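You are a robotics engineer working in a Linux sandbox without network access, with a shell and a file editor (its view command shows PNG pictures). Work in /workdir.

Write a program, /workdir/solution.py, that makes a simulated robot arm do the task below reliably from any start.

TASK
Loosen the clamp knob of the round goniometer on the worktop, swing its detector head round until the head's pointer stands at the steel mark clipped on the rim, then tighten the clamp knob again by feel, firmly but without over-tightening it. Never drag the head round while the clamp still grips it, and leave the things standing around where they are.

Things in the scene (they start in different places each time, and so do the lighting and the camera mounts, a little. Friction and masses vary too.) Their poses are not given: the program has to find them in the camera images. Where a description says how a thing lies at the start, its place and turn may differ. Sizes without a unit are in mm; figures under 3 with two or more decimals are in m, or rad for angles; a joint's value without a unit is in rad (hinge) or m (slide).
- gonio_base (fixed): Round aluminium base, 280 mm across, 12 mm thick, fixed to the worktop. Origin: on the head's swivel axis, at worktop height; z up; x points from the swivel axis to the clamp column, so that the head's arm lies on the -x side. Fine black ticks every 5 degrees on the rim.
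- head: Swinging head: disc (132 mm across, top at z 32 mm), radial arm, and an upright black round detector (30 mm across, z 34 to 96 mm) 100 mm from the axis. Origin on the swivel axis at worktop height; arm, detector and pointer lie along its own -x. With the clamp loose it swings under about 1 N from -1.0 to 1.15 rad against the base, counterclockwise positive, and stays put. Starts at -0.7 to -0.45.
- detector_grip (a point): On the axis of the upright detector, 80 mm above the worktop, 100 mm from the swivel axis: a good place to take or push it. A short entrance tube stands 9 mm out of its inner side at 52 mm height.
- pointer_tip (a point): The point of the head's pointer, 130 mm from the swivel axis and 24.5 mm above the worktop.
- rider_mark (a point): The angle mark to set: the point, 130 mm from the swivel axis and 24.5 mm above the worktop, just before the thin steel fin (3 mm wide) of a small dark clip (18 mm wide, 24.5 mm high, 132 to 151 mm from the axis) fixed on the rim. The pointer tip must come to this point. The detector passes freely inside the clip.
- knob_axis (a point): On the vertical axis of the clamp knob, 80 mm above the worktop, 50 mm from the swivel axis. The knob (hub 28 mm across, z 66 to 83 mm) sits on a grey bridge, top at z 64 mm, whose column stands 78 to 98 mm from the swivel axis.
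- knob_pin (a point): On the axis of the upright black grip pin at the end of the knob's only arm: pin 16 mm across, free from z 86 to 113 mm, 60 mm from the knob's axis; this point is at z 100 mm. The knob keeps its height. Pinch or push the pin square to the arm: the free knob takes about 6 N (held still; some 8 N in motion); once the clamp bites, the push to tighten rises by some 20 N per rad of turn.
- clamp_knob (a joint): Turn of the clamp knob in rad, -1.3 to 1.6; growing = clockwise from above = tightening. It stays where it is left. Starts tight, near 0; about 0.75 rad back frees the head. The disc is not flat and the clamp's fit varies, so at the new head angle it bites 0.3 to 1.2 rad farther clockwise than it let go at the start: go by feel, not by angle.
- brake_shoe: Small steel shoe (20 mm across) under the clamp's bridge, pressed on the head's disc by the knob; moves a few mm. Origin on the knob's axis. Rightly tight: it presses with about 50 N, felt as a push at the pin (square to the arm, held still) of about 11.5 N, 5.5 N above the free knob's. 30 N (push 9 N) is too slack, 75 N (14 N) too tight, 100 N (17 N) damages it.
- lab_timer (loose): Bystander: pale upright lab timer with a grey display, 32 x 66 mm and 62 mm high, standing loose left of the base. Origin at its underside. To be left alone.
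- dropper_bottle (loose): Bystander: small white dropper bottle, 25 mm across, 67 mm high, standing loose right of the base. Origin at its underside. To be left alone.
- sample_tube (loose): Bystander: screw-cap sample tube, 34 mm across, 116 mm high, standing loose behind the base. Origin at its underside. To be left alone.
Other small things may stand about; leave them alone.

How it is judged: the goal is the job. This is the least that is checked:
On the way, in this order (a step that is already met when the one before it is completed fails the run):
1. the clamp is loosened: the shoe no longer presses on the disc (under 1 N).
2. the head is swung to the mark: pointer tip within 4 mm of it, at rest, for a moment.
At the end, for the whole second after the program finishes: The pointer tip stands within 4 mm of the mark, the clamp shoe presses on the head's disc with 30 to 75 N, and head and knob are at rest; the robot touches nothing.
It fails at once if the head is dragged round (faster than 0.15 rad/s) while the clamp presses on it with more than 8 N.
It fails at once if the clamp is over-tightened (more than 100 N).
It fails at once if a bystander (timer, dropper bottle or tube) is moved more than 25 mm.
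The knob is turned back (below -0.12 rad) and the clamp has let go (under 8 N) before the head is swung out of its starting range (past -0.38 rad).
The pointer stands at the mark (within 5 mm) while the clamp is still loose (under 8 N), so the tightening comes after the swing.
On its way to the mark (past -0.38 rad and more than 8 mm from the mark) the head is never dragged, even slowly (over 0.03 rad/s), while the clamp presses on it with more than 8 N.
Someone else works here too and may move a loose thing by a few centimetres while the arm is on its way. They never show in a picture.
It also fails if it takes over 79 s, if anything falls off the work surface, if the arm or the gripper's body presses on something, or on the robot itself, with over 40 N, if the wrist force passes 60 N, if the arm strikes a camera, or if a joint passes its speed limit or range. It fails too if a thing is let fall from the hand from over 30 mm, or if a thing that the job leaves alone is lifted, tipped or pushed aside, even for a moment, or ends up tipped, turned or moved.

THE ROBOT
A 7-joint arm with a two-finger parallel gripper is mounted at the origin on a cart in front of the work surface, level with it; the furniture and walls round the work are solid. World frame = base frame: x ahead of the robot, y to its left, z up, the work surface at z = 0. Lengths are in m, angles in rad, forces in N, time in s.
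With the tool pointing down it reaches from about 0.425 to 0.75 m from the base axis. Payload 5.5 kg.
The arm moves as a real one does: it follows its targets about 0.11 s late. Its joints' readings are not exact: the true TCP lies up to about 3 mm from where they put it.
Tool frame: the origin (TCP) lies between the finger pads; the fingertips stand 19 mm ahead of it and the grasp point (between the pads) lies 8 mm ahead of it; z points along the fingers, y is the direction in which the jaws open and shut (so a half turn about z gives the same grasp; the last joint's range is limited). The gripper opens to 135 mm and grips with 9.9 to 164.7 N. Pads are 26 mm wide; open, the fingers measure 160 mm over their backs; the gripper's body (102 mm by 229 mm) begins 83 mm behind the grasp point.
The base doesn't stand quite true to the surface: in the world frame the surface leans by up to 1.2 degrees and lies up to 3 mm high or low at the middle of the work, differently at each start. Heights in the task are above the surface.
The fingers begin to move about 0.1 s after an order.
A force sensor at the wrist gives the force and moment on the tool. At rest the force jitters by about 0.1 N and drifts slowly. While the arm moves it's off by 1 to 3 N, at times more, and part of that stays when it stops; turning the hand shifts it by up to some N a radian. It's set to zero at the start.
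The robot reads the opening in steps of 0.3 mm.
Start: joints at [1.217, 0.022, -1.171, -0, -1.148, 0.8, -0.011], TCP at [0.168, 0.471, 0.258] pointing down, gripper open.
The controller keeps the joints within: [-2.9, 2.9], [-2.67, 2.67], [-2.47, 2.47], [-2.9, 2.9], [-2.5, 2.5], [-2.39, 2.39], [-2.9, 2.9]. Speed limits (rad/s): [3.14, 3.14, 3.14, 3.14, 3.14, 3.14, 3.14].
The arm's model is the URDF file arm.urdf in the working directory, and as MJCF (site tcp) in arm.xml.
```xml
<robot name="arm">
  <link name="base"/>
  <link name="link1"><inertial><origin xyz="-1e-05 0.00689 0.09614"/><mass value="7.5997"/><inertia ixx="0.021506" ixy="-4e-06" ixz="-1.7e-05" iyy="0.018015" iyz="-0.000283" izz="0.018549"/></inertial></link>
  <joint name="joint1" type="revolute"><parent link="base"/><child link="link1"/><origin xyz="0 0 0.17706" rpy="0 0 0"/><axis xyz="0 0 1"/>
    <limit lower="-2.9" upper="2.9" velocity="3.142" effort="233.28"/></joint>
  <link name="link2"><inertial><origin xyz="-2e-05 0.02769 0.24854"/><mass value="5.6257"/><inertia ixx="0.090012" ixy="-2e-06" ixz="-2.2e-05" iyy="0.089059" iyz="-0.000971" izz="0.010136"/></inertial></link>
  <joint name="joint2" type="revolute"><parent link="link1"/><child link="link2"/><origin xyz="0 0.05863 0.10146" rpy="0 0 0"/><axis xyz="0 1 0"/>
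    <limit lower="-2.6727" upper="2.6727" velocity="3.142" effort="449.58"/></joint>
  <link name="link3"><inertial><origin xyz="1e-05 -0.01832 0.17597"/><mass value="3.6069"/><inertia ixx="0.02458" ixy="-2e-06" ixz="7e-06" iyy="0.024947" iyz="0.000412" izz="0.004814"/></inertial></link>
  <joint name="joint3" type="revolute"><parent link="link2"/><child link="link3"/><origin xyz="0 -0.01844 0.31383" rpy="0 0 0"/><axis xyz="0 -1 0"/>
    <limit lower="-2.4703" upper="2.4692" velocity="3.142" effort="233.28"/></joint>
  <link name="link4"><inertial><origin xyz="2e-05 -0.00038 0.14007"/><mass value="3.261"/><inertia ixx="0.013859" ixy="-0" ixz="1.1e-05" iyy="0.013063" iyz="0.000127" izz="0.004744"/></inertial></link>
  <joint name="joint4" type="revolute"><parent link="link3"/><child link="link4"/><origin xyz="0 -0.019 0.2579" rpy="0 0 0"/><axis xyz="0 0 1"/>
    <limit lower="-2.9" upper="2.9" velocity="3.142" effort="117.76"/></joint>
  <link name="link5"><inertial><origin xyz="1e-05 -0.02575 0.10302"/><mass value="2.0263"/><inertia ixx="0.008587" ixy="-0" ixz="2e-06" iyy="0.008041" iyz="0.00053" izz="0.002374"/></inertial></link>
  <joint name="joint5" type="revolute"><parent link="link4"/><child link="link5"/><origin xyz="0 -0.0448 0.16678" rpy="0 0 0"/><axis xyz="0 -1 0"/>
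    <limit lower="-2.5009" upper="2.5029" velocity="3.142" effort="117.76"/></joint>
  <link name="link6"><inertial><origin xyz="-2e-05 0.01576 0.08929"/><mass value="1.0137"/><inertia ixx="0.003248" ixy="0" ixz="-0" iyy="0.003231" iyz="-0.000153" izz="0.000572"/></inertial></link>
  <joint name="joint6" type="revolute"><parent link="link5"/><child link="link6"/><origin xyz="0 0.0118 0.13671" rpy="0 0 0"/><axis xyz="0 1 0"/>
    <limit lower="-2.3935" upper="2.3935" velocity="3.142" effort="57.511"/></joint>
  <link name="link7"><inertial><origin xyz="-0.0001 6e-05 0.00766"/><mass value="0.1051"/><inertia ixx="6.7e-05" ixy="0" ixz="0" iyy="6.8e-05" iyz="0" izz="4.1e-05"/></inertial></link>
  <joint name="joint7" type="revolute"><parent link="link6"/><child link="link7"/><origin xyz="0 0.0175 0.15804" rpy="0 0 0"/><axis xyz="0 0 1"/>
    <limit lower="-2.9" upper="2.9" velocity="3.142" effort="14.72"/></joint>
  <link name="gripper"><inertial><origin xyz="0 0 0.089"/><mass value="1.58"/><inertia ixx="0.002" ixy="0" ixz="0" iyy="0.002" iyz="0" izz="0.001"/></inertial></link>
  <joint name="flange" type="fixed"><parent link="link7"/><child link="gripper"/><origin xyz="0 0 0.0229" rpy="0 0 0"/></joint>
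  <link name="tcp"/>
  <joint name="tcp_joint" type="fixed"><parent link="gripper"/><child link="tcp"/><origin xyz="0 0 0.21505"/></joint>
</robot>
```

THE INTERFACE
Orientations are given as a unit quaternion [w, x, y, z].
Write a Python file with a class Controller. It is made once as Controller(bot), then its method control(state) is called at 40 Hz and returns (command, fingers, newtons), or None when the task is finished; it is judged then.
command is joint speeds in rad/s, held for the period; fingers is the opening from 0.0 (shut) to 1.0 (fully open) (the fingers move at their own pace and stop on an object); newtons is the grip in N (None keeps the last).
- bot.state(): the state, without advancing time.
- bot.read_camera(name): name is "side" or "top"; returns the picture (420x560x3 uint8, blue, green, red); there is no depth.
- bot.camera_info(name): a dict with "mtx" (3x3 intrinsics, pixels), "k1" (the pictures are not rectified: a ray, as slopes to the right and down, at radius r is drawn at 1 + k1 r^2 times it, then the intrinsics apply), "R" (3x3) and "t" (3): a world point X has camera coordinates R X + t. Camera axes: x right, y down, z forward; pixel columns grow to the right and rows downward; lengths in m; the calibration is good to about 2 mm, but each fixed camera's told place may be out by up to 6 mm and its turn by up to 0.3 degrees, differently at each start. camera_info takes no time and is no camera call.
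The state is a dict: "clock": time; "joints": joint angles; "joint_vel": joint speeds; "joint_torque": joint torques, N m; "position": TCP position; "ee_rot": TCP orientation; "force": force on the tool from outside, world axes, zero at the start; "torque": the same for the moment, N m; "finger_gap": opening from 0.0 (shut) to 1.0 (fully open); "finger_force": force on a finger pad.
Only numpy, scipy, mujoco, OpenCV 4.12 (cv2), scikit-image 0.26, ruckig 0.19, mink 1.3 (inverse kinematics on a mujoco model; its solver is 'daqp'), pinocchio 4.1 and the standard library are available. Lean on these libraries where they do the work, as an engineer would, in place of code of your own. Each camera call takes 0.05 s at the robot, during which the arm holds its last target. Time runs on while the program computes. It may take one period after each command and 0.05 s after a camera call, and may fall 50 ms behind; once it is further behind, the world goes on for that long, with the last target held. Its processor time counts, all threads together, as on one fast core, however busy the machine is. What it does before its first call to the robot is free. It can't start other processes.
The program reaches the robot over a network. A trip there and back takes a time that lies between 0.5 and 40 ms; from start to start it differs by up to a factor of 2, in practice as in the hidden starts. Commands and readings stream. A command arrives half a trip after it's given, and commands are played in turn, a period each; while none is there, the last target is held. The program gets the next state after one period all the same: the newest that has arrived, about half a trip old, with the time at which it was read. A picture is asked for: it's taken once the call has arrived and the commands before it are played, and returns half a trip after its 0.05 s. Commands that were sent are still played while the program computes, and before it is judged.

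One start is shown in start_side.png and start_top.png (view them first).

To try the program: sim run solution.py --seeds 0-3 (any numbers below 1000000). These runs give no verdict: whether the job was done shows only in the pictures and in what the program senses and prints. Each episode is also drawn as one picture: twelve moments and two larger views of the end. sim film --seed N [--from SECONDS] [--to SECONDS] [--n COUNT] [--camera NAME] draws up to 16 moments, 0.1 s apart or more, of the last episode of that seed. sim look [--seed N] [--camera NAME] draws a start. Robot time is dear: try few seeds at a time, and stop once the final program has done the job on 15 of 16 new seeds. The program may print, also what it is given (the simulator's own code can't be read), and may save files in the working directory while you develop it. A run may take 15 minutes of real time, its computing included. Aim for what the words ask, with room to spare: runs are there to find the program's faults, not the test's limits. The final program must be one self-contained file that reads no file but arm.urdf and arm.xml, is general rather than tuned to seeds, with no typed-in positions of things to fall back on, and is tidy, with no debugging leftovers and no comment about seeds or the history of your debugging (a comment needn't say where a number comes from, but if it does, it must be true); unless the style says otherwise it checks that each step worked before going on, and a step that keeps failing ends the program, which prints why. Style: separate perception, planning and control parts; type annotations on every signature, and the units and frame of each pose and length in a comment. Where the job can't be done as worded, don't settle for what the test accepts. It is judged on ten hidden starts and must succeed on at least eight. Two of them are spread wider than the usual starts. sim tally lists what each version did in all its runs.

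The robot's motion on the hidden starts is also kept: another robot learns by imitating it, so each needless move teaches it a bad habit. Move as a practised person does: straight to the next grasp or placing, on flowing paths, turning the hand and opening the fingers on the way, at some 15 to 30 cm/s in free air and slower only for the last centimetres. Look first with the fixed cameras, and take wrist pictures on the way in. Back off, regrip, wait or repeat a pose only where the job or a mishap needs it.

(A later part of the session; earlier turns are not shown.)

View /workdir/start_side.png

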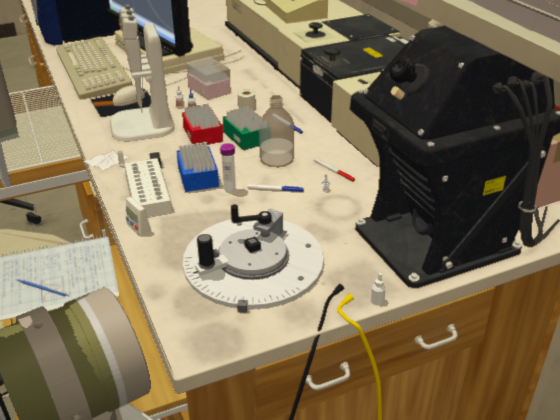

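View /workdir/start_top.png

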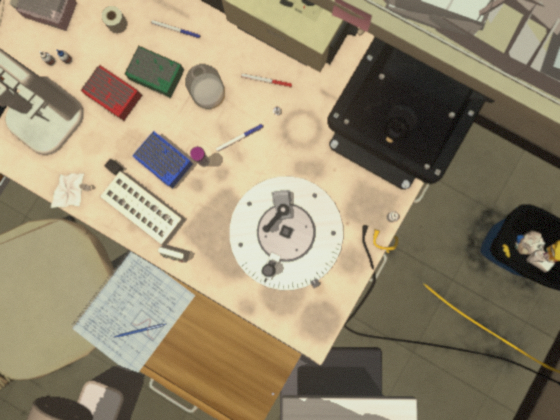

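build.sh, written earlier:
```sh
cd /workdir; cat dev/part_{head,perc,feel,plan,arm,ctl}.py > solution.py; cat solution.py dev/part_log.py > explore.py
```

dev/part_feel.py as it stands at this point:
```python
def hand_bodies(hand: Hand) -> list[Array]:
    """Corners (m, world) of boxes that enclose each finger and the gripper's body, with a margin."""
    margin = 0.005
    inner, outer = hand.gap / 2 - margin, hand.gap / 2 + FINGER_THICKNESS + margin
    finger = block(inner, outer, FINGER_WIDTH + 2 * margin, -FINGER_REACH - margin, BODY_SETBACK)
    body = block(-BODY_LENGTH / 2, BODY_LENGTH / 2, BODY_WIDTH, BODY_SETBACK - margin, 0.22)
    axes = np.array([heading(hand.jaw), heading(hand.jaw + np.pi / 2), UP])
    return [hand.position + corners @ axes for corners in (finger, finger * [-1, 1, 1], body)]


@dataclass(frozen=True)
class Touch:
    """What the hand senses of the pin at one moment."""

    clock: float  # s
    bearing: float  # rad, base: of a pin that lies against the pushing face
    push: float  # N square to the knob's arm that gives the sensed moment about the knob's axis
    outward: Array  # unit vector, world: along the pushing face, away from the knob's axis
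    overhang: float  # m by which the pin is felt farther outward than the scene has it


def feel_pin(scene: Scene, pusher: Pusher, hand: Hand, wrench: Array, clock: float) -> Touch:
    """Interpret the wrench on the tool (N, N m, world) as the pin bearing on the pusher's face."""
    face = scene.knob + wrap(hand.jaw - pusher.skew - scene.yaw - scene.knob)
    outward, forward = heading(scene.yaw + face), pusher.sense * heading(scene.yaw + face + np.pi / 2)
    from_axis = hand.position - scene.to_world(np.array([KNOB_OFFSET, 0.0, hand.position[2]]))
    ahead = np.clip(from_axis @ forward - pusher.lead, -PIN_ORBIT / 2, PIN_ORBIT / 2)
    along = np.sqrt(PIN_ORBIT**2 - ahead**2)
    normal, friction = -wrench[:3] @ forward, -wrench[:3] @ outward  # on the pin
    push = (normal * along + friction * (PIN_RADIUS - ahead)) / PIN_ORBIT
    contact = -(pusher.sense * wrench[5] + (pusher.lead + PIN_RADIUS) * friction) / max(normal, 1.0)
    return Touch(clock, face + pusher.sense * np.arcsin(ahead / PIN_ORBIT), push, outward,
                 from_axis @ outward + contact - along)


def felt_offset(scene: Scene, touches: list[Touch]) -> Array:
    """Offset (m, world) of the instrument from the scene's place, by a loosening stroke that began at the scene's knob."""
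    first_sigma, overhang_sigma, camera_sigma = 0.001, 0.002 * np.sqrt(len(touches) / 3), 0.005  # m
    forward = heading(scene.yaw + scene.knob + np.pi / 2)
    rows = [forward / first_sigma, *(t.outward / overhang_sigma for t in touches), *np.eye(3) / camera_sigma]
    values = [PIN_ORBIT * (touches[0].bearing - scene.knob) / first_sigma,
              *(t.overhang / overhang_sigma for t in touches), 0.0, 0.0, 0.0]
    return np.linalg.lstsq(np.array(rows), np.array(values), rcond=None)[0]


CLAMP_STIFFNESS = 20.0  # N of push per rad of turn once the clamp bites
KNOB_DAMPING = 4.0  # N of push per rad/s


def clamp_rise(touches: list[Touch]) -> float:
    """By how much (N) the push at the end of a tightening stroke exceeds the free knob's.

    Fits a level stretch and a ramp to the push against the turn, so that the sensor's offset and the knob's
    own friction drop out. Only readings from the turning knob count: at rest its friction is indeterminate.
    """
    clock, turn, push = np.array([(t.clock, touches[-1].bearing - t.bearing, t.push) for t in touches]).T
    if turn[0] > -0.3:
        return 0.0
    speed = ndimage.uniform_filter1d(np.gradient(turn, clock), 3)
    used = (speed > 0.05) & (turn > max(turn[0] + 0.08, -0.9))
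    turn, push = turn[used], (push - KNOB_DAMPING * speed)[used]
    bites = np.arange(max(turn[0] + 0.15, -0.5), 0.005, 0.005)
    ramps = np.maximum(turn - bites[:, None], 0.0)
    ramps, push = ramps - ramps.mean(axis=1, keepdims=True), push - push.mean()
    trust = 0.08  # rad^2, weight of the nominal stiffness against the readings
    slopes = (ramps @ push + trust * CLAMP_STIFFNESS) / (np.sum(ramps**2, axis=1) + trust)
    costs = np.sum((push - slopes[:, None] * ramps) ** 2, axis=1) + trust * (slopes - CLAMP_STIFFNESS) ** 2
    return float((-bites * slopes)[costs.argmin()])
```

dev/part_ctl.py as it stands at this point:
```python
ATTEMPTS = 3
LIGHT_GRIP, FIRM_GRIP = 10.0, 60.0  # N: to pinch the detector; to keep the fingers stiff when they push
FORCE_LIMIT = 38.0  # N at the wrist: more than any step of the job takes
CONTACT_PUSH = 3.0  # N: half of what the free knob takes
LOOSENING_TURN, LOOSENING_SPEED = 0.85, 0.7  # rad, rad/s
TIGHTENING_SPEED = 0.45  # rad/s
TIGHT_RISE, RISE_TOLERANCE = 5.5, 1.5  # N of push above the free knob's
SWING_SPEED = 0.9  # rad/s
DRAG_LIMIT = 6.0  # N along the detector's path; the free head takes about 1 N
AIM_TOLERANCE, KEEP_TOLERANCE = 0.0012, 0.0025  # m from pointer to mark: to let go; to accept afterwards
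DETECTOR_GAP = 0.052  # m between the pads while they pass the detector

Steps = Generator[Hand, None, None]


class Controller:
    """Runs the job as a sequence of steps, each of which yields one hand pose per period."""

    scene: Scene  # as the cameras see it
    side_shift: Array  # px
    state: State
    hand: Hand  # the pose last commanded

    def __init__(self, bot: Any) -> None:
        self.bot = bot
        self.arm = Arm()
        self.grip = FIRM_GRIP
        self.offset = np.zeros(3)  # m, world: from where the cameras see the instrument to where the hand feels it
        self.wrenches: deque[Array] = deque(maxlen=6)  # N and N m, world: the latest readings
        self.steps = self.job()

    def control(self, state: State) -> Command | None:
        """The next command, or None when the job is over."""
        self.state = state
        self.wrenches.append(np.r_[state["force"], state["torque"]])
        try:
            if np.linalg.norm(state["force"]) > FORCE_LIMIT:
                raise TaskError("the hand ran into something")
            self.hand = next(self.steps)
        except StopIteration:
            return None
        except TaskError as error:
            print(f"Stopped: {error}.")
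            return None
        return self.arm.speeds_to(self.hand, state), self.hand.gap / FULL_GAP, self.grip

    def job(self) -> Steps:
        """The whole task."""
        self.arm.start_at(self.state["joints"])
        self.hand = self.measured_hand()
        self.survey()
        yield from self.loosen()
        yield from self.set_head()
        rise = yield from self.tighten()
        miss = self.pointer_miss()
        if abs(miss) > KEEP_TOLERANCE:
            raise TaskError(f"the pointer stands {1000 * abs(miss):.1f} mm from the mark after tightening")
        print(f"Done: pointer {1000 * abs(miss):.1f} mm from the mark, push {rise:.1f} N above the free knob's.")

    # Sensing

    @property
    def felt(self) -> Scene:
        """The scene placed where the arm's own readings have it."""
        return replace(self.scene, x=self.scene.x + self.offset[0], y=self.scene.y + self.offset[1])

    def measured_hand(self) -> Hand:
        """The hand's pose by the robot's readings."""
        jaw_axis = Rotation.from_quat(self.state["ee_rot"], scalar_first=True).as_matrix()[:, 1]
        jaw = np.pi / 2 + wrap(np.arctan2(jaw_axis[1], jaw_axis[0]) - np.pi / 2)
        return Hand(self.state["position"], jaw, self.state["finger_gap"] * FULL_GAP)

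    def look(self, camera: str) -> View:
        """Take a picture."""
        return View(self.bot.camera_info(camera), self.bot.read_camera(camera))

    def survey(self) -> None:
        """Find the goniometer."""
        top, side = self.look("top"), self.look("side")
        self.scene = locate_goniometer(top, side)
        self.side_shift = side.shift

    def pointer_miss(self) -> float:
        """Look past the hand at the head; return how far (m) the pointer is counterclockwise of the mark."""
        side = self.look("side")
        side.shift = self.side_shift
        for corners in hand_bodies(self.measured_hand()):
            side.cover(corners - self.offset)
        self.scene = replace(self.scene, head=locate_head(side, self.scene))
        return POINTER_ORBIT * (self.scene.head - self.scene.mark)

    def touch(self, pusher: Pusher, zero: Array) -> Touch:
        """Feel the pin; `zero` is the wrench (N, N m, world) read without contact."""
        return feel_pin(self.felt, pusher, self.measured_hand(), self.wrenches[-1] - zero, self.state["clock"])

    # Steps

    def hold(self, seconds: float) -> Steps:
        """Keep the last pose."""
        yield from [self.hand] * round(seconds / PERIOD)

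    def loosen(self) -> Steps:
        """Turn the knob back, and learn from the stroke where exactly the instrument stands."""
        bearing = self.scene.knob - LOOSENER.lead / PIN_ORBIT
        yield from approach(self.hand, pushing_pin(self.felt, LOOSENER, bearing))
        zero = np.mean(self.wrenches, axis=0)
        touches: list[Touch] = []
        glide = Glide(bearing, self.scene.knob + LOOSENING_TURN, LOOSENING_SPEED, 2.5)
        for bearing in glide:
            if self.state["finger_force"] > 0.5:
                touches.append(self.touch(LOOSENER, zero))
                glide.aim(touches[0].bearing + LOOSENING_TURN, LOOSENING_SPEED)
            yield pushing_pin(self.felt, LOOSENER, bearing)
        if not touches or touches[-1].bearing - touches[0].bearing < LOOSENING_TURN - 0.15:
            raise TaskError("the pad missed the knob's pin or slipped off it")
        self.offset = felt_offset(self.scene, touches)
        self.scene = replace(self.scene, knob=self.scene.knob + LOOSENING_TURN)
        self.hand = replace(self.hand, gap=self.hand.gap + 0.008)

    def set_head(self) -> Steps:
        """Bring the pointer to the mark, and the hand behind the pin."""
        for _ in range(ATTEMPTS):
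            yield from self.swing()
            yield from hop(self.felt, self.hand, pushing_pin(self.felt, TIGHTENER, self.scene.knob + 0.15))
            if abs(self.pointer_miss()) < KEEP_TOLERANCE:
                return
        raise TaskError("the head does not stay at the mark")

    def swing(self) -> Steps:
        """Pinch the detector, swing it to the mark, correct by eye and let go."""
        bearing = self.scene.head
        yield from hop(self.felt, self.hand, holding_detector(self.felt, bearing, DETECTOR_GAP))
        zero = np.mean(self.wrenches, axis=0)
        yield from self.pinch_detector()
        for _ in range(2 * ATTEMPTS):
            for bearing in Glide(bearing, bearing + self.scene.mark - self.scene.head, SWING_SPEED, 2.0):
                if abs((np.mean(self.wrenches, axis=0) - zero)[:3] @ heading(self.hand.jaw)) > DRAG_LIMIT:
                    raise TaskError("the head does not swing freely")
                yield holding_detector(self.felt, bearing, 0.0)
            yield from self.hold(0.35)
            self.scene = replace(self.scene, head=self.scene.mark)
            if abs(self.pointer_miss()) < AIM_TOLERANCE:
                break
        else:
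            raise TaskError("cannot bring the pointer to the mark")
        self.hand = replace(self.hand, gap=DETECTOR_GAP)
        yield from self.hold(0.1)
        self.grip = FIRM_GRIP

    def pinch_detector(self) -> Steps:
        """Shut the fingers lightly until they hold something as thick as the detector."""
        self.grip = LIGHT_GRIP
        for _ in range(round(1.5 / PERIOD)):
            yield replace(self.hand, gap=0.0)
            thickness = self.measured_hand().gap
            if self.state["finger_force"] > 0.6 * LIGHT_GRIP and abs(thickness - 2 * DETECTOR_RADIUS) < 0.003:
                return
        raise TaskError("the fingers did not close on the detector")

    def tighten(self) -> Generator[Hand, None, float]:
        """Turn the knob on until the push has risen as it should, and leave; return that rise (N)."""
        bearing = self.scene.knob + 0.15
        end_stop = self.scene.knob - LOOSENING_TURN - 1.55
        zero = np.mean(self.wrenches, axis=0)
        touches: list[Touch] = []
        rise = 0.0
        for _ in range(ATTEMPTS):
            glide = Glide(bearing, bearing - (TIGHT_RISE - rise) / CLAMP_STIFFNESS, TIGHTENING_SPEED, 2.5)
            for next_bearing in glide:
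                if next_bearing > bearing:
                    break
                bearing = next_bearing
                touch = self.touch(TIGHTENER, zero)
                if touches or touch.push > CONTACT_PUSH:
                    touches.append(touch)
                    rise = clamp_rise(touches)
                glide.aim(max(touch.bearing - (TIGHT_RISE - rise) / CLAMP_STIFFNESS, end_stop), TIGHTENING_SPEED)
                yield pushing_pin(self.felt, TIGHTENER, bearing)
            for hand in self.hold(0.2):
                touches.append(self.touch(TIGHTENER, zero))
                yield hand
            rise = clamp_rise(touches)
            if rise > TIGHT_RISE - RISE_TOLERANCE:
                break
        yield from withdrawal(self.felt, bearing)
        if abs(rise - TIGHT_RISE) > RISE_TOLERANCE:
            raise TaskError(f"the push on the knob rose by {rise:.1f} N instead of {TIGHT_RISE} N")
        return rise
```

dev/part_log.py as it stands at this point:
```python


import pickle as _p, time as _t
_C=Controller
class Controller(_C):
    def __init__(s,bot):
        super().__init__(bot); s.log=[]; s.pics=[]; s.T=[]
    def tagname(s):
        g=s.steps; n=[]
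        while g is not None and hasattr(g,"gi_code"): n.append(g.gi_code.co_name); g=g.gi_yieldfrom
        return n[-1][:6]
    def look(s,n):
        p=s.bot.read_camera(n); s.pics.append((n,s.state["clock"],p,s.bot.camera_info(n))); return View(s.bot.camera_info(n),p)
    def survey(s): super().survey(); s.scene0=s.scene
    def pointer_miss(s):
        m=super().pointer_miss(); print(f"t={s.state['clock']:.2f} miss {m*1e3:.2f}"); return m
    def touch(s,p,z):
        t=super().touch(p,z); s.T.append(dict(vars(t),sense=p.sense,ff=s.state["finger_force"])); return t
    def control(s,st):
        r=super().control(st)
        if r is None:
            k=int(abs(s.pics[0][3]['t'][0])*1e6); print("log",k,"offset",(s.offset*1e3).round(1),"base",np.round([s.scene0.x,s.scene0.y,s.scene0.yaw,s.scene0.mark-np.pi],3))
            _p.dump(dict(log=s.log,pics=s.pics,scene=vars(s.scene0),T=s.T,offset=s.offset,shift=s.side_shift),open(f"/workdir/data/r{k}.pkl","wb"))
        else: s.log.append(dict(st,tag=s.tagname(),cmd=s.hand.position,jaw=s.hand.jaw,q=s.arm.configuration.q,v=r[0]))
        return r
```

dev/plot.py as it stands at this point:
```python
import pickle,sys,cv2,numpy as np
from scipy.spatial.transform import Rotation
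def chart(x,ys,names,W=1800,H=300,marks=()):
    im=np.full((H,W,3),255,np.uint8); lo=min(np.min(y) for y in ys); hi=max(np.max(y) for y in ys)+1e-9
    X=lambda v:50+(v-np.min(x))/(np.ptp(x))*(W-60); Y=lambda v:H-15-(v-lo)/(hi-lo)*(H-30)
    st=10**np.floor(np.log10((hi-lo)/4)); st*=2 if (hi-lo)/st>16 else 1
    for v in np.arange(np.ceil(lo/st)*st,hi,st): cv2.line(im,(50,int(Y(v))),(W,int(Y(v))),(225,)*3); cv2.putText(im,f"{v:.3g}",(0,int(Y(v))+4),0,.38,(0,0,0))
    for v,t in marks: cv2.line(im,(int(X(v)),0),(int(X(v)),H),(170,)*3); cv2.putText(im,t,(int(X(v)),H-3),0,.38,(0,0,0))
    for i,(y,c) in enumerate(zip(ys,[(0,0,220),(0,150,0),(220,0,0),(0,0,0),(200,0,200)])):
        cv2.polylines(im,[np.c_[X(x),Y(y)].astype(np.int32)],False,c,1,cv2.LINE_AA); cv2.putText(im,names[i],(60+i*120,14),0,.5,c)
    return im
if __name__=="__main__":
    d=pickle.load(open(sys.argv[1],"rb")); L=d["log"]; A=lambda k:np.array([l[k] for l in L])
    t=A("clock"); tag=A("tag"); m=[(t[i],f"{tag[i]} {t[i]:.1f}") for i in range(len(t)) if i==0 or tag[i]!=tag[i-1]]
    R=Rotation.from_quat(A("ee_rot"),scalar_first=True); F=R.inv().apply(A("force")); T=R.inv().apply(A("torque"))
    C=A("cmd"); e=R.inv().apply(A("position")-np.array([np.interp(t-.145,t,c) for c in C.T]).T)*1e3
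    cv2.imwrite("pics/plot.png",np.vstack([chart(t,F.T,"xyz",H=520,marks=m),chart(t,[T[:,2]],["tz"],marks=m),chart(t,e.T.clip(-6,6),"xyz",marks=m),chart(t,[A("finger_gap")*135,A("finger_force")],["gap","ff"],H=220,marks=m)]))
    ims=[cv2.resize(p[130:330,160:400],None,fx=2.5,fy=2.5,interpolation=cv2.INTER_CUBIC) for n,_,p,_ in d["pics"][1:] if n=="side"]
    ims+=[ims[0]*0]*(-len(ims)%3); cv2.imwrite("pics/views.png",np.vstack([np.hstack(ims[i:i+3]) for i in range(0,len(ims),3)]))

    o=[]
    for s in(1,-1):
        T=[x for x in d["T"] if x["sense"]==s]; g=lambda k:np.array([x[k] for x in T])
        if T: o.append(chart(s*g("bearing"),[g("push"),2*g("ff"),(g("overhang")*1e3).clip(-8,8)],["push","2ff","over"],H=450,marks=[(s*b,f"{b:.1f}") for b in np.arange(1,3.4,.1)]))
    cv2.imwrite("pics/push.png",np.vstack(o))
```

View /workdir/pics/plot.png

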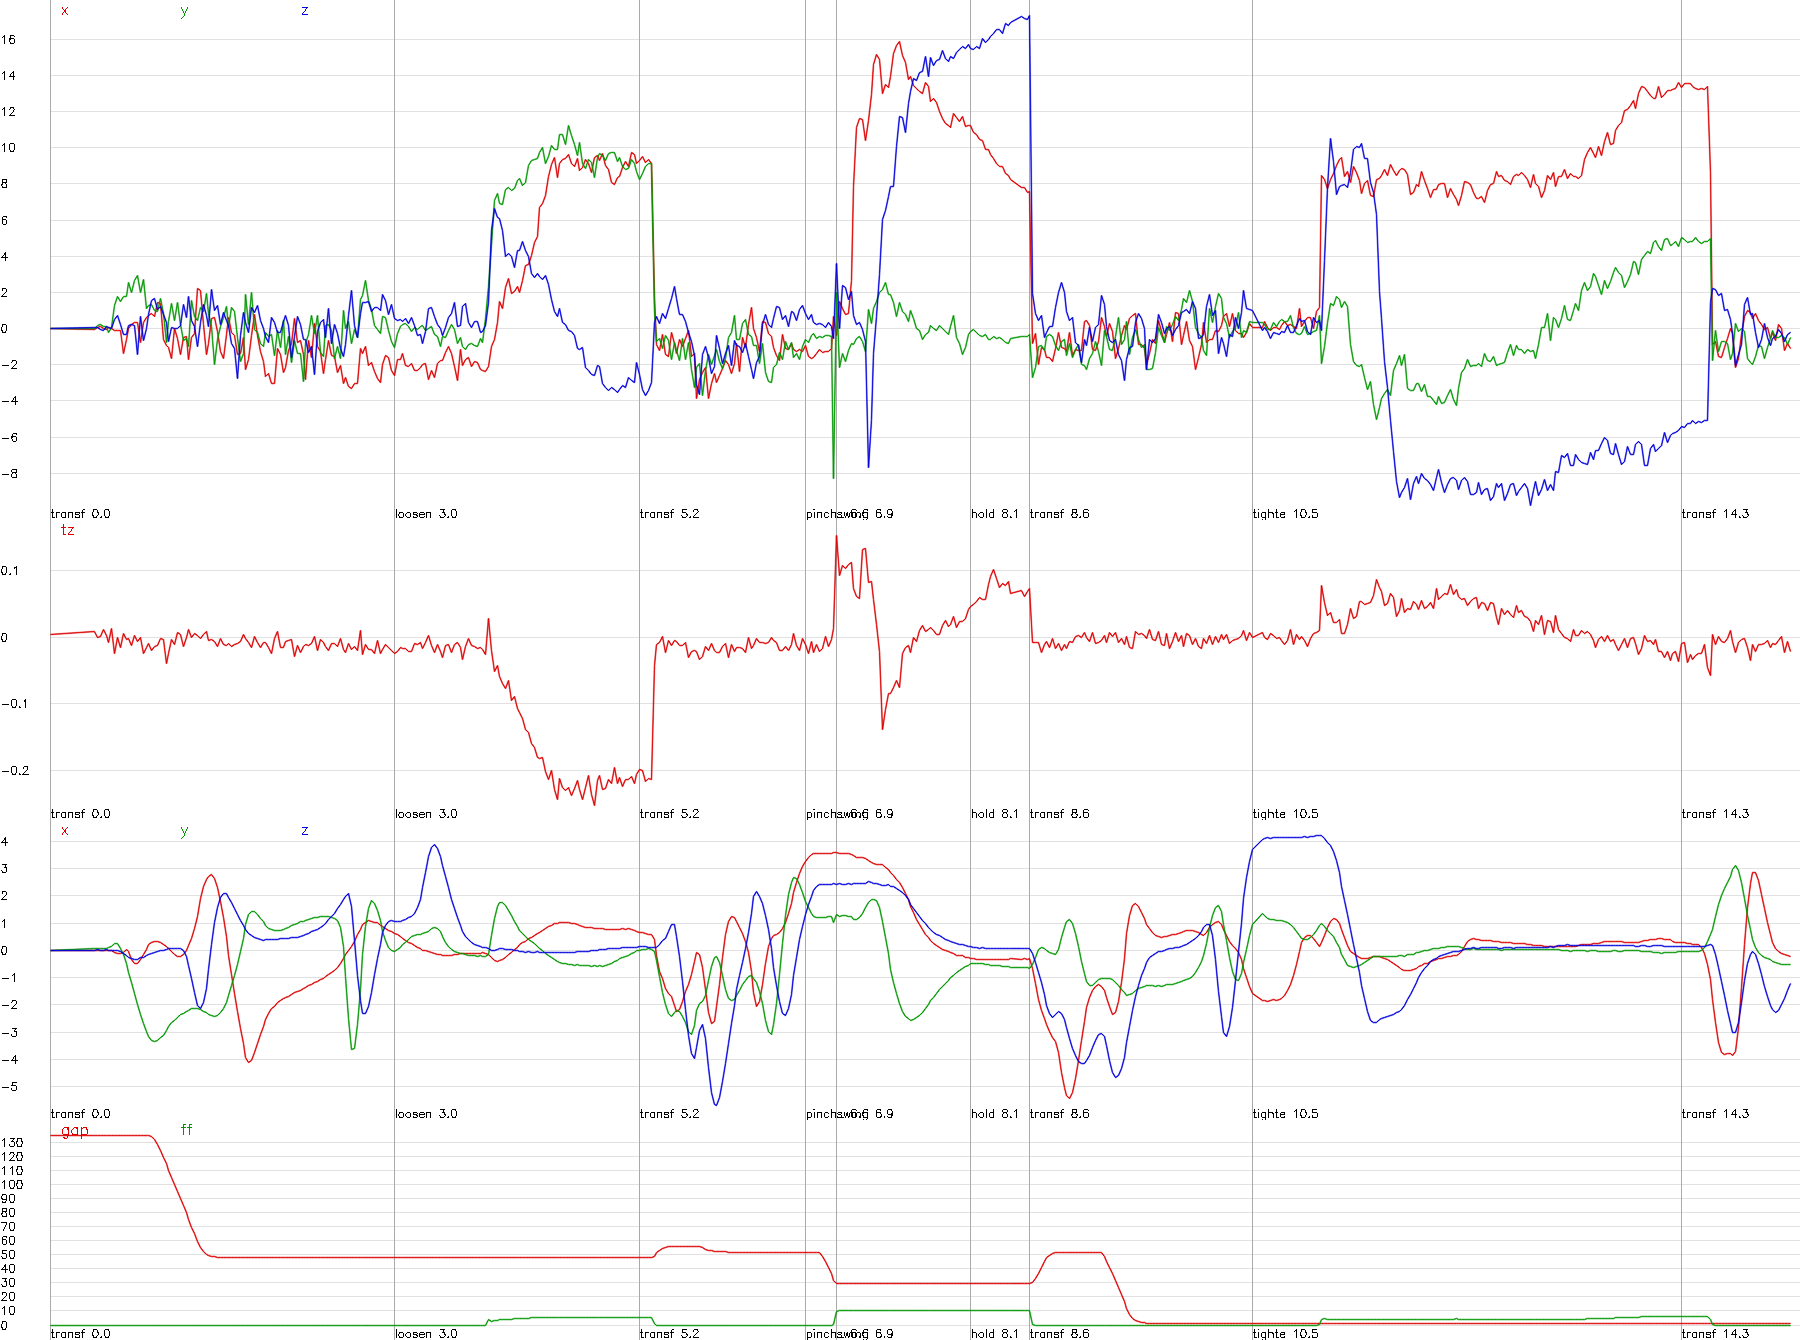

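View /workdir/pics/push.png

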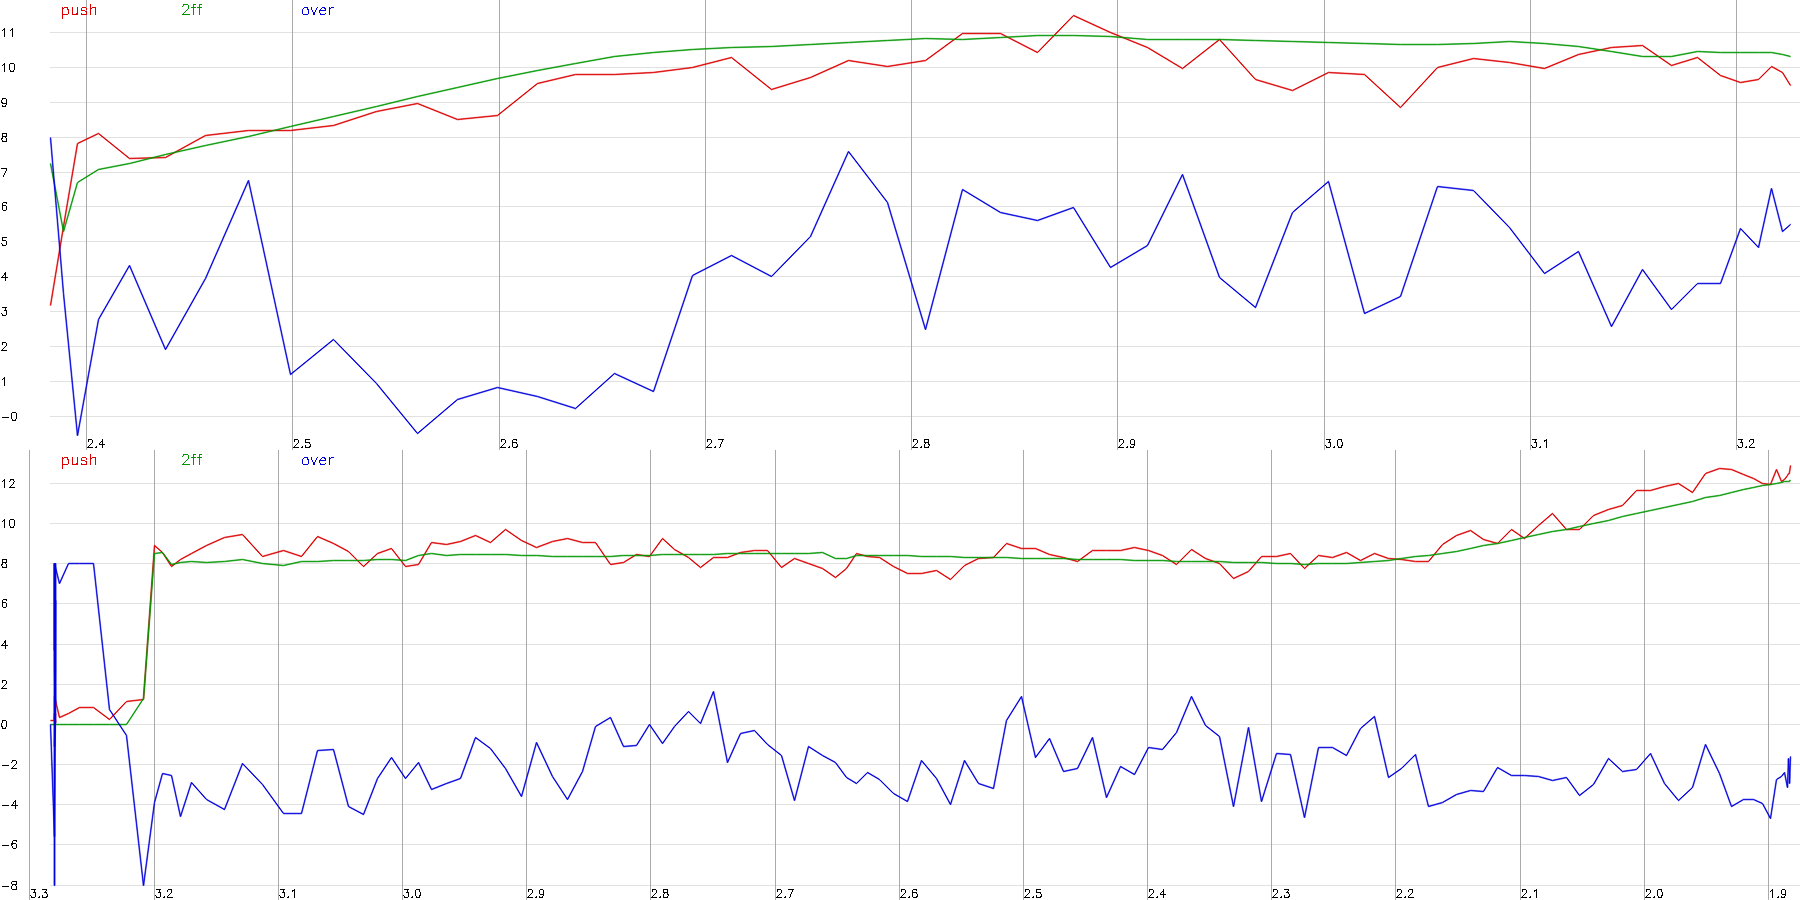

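```bash
cd /workdir; python3 - <<'E'
p=open("dev/part_feel.py").read()
p=p.replace("wrench: Array, clock: float)","wrench: Array, state: State)").replace("Touch(clock,",'Touch(state["clock"],')
p=p.replace("normal, friction = -wrench[:3] @ forward, -wrench[:3] @ outward  # on the pin",'normal, friction = 2 * state["finger_force"], -wrench[:3] @ outward  # on the pin')
p=p.replace("KNOB_DAMPING = 4.0","KNOB_DAMPING = 1.2")
open("dev/part_feel.py","w").write(p)
p=open("dev/part_ctl.py").read().replace('- zero, self.state["clock"])','- zero, self.state)'); open("dev/part_ctl.py","w").write(p)
p=open("dev/part_log.py").read().replace('ff=s.state["finger_force"]','ff=s.state["finger_force"],w=s.wrenches[-1]-z,pos=s.state["position"]'); open("dev/part_log.py","w").write(p)
E
bash dev/build.sh; sed -i 's/for hand in self.hold(0.2)/for hand in self.hold(0.9)/' explore.py; sim run explore.py --seeds 9-11
cat > dev/pp.py <<'E'
import pickle,sys,numpy as np,cv2
sys.path.insert(0,"dev"); from plot import chart
o=[]
for f in sys.argv[1:]:
    d=pickle.load(open(f"data/r{f}.pkl","rb")); r=[]
    for s,W in((1,650),(-1,1250)):
        T=[x for x in d["T"] if x["sense"]==s]; g=lambda k:np.array([x[k] for x in T]); t=g("clock"); out=g("outward"); fw=s*np.c_[-out[:,1],out[:,0],out[:,2]]
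        fr=-(g("w")[:,:3]*out).sum(1); n=-(g("w")[:,:3]*fw).sum(1); b=g("bearing")
        r.append(chart(t,[g("push"),2*g("ff"),fr.clip(-12,12)/2+3,s*np.gradient(b,t)*10,n],["push","2ff","fr/2+3","10w","wrist"],W=W,H=480,marks=[(t[np.abs(b-x).argmin()],f"{x:.1f}") for x in np.arange(np.ceil(b.min()*5)/5,b.max(),.2)]))
    o.append(np.hstack(r))
cv2.imwrite("pics/push.png",np.vstack(o))
E
python3 dev/pp.py 164059 149941 149428
```

View /workdir/pics/push.png

```text
seed 9: ran (19.83 s, 0.28 s of it while the program computed)
  peaks (forces smoothed over 0.04 s; joint_speed as a share of its limit): {'wrist_N': 21.75, 'joint_speed': 0.64}
  printed:
    t=8.53 miss 4.28
    t=9.39 miss -1.39
    t=10.13 miss -1.39
    t=10.88 miss 1.10
    t=12.91 miss 1.57
    t=18.47 miss 1.28
    Done: pointer 1.3 mm from the mark, push 5.5 N above the free knob's.
    log 164059 offset [-3.2 -2.8  0. ] base [0.572 0.157 0.25  0.065]
seed 10: ran (17.94 s, 0.27 s of it while the program computed)
  peaks (forces smoothed over 0.04 s; joint_speed as a share of its limit): {'wrist_N': 19.71, 'joint_speed': 0.66}
  printed:
    t=8.78 miss 0.13
    t=10.68 miss 0.82
    t=16.57 miss 0.84
    Done: pointer 0.8 mm from the mark, push 5.5 N above the free knob's.
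    log 149941 offset [-1.7 -1.9  0. ] base [ 0.546  0.092 -0.324  0.339]
seed 11: ran (18.12 s, 0.28 s of it while the program computed)
  peaks (forces smoothed over 0.04 s; joint_speed as a share of its limit): {'wrist_N': 20.19, 'joint_speed': 0.66}
  printed:
    t=9.04 miss 0.89
    t=10.88 miss 0.49
    t=16.76 miss 0.55
    Done: pointer 0.5 mm from the mark, push 4.9 N above the free knob's.
    log 149428 offset [-1.9 -0.5  0. ] base [ 0.595  0.129 -0.451  0.511]
seed 9 drawn, picture: /workdir/pics/film_19_9.png
seed 10 drawn, picture: /workdir/pics/film_19_10.png
seed 11 drawn, picture: /workdir/pics/film_19_11.png
3 run
```

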